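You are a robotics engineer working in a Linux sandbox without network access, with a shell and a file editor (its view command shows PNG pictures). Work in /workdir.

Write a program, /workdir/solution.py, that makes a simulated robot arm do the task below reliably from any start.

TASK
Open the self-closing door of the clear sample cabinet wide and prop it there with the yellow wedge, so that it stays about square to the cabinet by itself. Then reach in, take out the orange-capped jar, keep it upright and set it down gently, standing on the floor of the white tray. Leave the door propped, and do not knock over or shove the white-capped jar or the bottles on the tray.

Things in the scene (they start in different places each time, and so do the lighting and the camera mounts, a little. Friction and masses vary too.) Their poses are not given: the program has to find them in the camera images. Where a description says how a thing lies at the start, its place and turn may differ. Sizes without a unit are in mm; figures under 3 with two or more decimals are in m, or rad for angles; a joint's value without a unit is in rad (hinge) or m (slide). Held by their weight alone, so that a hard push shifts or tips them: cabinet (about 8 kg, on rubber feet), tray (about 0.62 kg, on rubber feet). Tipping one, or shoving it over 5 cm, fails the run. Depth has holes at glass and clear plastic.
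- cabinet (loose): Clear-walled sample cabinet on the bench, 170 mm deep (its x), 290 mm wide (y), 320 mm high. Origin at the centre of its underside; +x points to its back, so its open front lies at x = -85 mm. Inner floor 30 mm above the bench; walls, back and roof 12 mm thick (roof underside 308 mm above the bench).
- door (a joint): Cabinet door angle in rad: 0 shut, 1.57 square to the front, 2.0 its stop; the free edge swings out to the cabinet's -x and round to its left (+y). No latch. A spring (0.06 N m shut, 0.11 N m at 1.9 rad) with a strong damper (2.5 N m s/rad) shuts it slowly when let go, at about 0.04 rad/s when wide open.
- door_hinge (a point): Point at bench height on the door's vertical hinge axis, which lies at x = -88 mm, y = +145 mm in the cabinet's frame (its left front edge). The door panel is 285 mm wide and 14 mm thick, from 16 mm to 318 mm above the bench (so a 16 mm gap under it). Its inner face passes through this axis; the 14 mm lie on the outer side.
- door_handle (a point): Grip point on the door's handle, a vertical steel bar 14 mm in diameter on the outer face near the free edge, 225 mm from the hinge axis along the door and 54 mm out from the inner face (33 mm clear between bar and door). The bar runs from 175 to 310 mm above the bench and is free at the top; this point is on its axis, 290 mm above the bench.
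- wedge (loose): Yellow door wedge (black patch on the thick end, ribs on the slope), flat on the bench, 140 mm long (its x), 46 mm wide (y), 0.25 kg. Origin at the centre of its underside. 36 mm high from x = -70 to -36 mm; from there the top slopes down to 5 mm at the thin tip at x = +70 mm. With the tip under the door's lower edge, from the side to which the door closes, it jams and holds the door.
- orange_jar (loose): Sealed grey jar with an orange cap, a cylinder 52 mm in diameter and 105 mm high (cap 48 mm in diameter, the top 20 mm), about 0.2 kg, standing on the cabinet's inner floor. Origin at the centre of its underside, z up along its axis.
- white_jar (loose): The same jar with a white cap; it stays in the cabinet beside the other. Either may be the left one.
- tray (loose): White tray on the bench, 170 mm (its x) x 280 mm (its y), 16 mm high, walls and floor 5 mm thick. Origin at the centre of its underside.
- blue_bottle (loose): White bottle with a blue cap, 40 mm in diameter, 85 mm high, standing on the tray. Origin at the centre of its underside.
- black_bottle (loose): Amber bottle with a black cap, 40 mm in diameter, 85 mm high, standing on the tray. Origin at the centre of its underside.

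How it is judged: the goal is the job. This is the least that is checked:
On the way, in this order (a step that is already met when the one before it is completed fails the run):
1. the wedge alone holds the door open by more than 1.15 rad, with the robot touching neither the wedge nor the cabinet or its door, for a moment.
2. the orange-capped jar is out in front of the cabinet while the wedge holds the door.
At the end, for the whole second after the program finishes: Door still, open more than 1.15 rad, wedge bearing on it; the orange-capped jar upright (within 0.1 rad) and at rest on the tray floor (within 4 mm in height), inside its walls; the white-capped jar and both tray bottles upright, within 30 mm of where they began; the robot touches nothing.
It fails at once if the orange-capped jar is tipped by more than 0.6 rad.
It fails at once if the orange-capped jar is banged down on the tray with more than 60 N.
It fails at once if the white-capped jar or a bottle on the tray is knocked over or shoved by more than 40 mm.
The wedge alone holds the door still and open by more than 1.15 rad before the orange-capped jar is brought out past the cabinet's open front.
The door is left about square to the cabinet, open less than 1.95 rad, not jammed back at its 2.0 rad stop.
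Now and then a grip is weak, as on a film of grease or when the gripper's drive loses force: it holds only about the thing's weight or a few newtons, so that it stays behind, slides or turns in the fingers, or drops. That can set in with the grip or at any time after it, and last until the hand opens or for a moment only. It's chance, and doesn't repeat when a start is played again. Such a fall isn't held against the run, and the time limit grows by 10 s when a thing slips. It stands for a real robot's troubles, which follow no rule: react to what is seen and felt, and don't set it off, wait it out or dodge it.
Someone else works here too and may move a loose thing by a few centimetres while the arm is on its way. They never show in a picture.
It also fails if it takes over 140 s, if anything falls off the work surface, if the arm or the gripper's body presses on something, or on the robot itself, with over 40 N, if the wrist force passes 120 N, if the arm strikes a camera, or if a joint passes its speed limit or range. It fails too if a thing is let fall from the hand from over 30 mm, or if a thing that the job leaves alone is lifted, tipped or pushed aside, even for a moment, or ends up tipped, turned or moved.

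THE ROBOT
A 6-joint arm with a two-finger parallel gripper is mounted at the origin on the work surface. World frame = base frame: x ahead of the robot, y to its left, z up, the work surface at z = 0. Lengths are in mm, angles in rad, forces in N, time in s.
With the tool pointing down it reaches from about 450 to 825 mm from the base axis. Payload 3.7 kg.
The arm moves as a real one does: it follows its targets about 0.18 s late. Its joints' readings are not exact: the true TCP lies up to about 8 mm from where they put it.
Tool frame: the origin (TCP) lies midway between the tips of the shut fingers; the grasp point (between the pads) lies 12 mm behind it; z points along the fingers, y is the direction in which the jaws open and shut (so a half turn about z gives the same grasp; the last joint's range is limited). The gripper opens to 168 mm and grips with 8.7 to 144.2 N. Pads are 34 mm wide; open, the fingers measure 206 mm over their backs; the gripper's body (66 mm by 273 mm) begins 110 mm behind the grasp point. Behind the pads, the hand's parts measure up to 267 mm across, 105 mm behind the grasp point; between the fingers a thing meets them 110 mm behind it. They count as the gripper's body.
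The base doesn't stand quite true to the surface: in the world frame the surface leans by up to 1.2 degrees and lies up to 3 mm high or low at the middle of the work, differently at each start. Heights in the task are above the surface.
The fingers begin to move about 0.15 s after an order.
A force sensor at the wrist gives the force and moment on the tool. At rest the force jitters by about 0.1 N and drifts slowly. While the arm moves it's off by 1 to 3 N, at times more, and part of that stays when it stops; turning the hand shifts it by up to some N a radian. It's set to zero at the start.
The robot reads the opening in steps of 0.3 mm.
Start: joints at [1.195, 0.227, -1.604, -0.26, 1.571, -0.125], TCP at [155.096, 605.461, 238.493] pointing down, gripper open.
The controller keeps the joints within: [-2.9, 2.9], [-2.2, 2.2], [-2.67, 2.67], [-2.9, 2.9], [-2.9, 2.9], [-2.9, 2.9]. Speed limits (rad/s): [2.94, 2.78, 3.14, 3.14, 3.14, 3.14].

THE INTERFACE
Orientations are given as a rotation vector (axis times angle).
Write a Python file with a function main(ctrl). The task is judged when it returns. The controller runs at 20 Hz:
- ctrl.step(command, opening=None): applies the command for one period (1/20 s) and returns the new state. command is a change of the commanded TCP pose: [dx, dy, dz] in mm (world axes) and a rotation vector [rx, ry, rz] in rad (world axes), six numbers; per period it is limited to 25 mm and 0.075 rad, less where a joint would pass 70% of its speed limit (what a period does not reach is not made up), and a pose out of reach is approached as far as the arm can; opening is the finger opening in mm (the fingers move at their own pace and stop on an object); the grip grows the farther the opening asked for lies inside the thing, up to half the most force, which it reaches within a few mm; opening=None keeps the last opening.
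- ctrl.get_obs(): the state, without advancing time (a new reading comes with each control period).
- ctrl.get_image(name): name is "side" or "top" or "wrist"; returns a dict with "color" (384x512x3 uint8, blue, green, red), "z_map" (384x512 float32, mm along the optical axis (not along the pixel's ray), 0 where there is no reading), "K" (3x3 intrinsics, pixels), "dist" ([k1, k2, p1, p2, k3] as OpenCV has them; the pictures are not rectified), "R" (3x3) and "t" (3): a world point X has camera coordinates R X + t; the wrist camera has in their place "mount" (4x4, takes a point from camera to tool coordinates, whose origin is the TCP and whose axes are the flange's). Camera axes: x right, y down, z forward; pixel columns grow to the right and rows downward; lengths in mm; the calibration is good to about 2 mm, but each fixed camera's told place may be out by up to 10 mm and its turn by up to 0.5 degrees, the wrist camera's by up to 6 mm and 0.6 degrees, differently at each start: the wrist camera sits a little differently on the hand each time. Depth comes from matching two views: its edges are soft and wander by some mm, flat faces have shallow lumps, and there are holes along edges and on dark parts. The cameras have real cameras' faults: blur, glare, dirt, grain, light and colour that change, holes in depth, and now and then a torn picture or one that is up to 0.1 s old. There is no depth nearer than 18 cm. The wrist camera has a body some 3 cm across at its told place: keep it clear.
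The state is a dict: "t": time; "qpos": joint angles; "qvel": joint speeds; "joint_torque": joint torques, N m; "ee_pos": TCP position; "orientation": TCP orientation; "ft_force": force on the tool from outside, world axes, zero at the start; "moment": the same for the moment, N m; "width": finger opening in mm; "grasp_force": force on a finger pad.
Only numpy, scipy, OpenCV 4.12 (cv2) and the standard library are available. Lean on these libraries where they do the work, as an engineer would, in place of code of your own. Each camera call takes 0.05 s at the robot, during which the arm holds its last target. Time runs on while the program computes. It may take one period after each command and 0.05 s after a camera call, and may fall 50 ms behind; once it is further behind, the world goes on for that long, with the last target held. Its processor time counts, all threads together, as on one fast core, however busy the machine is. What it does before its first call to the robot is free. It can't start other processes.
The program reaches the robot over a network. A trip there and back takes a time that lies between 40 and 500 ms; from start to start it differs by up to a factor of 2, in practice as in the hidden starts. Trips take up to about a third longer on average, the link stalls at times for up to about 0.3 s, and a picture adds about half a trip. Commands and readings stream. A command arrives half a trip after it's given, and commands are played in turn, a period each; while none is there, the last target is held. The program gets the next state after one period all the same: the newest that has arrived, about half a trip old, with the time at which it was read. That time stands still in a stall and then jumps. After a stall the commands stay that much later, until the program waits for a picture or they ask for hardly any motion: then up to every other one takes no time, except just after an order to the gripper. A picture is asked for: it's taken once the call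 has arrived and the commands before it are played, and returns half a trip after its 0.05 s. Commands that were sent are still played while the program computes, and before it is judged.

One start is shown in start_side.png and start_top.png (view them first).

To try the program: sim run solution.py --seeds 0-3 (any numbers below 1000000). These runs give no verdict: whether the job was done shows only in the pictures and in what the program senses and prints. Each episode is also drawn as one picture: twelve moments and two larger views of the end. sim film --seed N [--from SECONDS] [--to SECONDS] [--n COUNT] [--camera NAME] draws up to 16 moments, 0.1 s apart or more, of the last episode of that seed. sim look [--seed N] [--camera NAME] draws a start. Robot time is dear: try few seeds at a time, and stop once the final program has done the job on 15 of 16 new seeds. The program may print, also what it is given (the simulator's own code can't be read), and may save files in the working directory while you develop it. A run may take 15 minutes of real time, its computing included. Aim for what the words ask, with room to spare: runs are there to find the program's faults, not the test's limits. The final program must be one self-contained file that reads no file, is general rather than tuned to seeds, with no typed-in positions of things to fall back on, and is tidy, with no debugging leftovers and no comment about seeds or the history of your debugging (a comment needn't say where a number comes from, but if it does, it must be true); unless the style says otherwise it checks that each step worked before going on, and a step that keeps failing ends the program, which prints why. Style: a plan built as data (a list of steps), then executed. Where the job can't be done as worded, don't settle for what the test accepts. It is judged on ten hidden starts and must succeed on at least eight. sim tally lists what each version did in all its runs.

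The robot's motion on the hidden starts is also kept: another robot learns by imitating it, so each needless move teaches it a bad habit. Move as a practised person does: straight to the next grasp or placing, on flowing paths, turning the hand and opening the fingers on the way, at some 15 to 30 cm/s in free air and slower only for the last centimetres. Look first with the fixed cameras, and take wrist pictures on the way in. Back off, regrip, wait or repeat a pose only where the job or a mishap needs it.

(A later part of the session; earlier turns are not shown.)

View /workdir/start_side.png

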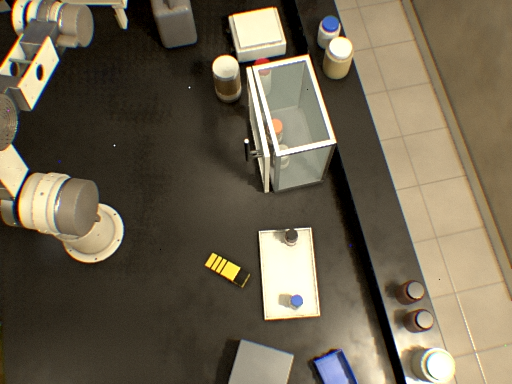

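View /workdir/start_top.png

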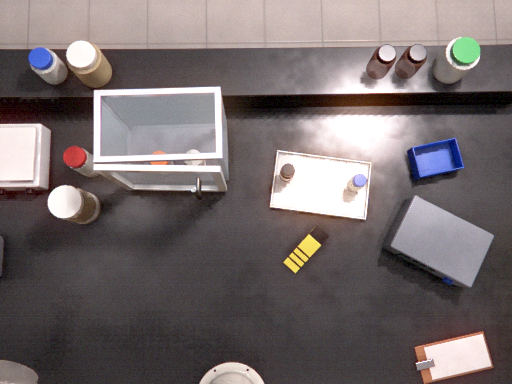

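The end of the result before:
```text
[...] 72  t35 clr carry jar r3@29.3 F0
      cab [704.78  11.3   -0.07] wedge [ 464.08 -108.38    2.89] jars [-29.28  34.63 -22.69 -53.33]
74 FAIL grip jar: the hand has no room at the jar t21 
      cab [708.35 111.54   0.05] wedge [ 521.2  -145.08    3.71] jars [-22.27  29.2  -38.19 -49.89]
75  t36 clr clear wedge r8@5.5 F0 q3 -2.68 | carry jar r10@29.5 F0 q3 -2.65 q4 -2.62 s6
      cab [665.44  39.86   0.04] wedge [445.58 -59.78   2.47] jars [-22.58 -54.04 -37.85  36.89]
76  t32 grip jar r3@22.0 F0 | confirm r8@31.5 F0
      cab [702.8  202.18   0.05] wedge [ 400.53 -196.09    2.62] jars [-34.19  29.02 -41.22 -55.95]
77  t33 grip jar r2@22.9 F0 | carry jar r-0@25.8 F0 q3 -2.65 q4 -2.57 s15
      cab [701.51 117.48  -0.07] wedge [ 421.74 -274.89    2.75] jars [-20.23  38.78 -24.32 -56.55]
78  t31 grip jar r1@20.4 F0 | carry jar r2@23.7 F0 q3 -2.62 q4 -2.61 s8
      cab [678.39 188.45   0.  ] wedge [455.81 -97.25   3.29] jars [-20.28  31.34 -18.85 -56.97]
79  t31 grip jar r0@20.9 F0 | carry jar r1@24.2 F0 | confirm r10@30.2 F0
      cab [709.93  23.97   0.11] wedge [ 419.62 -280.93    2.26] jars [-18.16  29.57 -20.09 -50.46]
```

```bash
cd /workdir; time (for s in $(seq 100 147); do sim look --seed $s --camera top | tail -1; done > looks.txt); head -2 looks.txt; python3 - <<'E'
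import cv2,numpy as np,re
f=[re.search(r'/\S+png',l).group(0) for l in open('looks.txt')]
a=[cv2.imread(x) for x in f];print(a[0].shape)
a=[cv2.resize(x,(512,384))[60:300,70:380].copy() for x in a]
for i,x in enumerate(a):cv2.putText(x,str(100+i),(3,232),0,.6,(0,0,255),2)
cv2.imwrite('v.png',np.vstack([np.hstack(a[i:i+6]) for i in range(0,48,6)]))
E
```

View /workdir/v.png

```text
picture: /workdir/pics/look_2.png
picture: /workdir/pics/look_3.png
(384, 512, 3)

real	4m38.534s
user	0m2.868s
sys	0m1.114s
```

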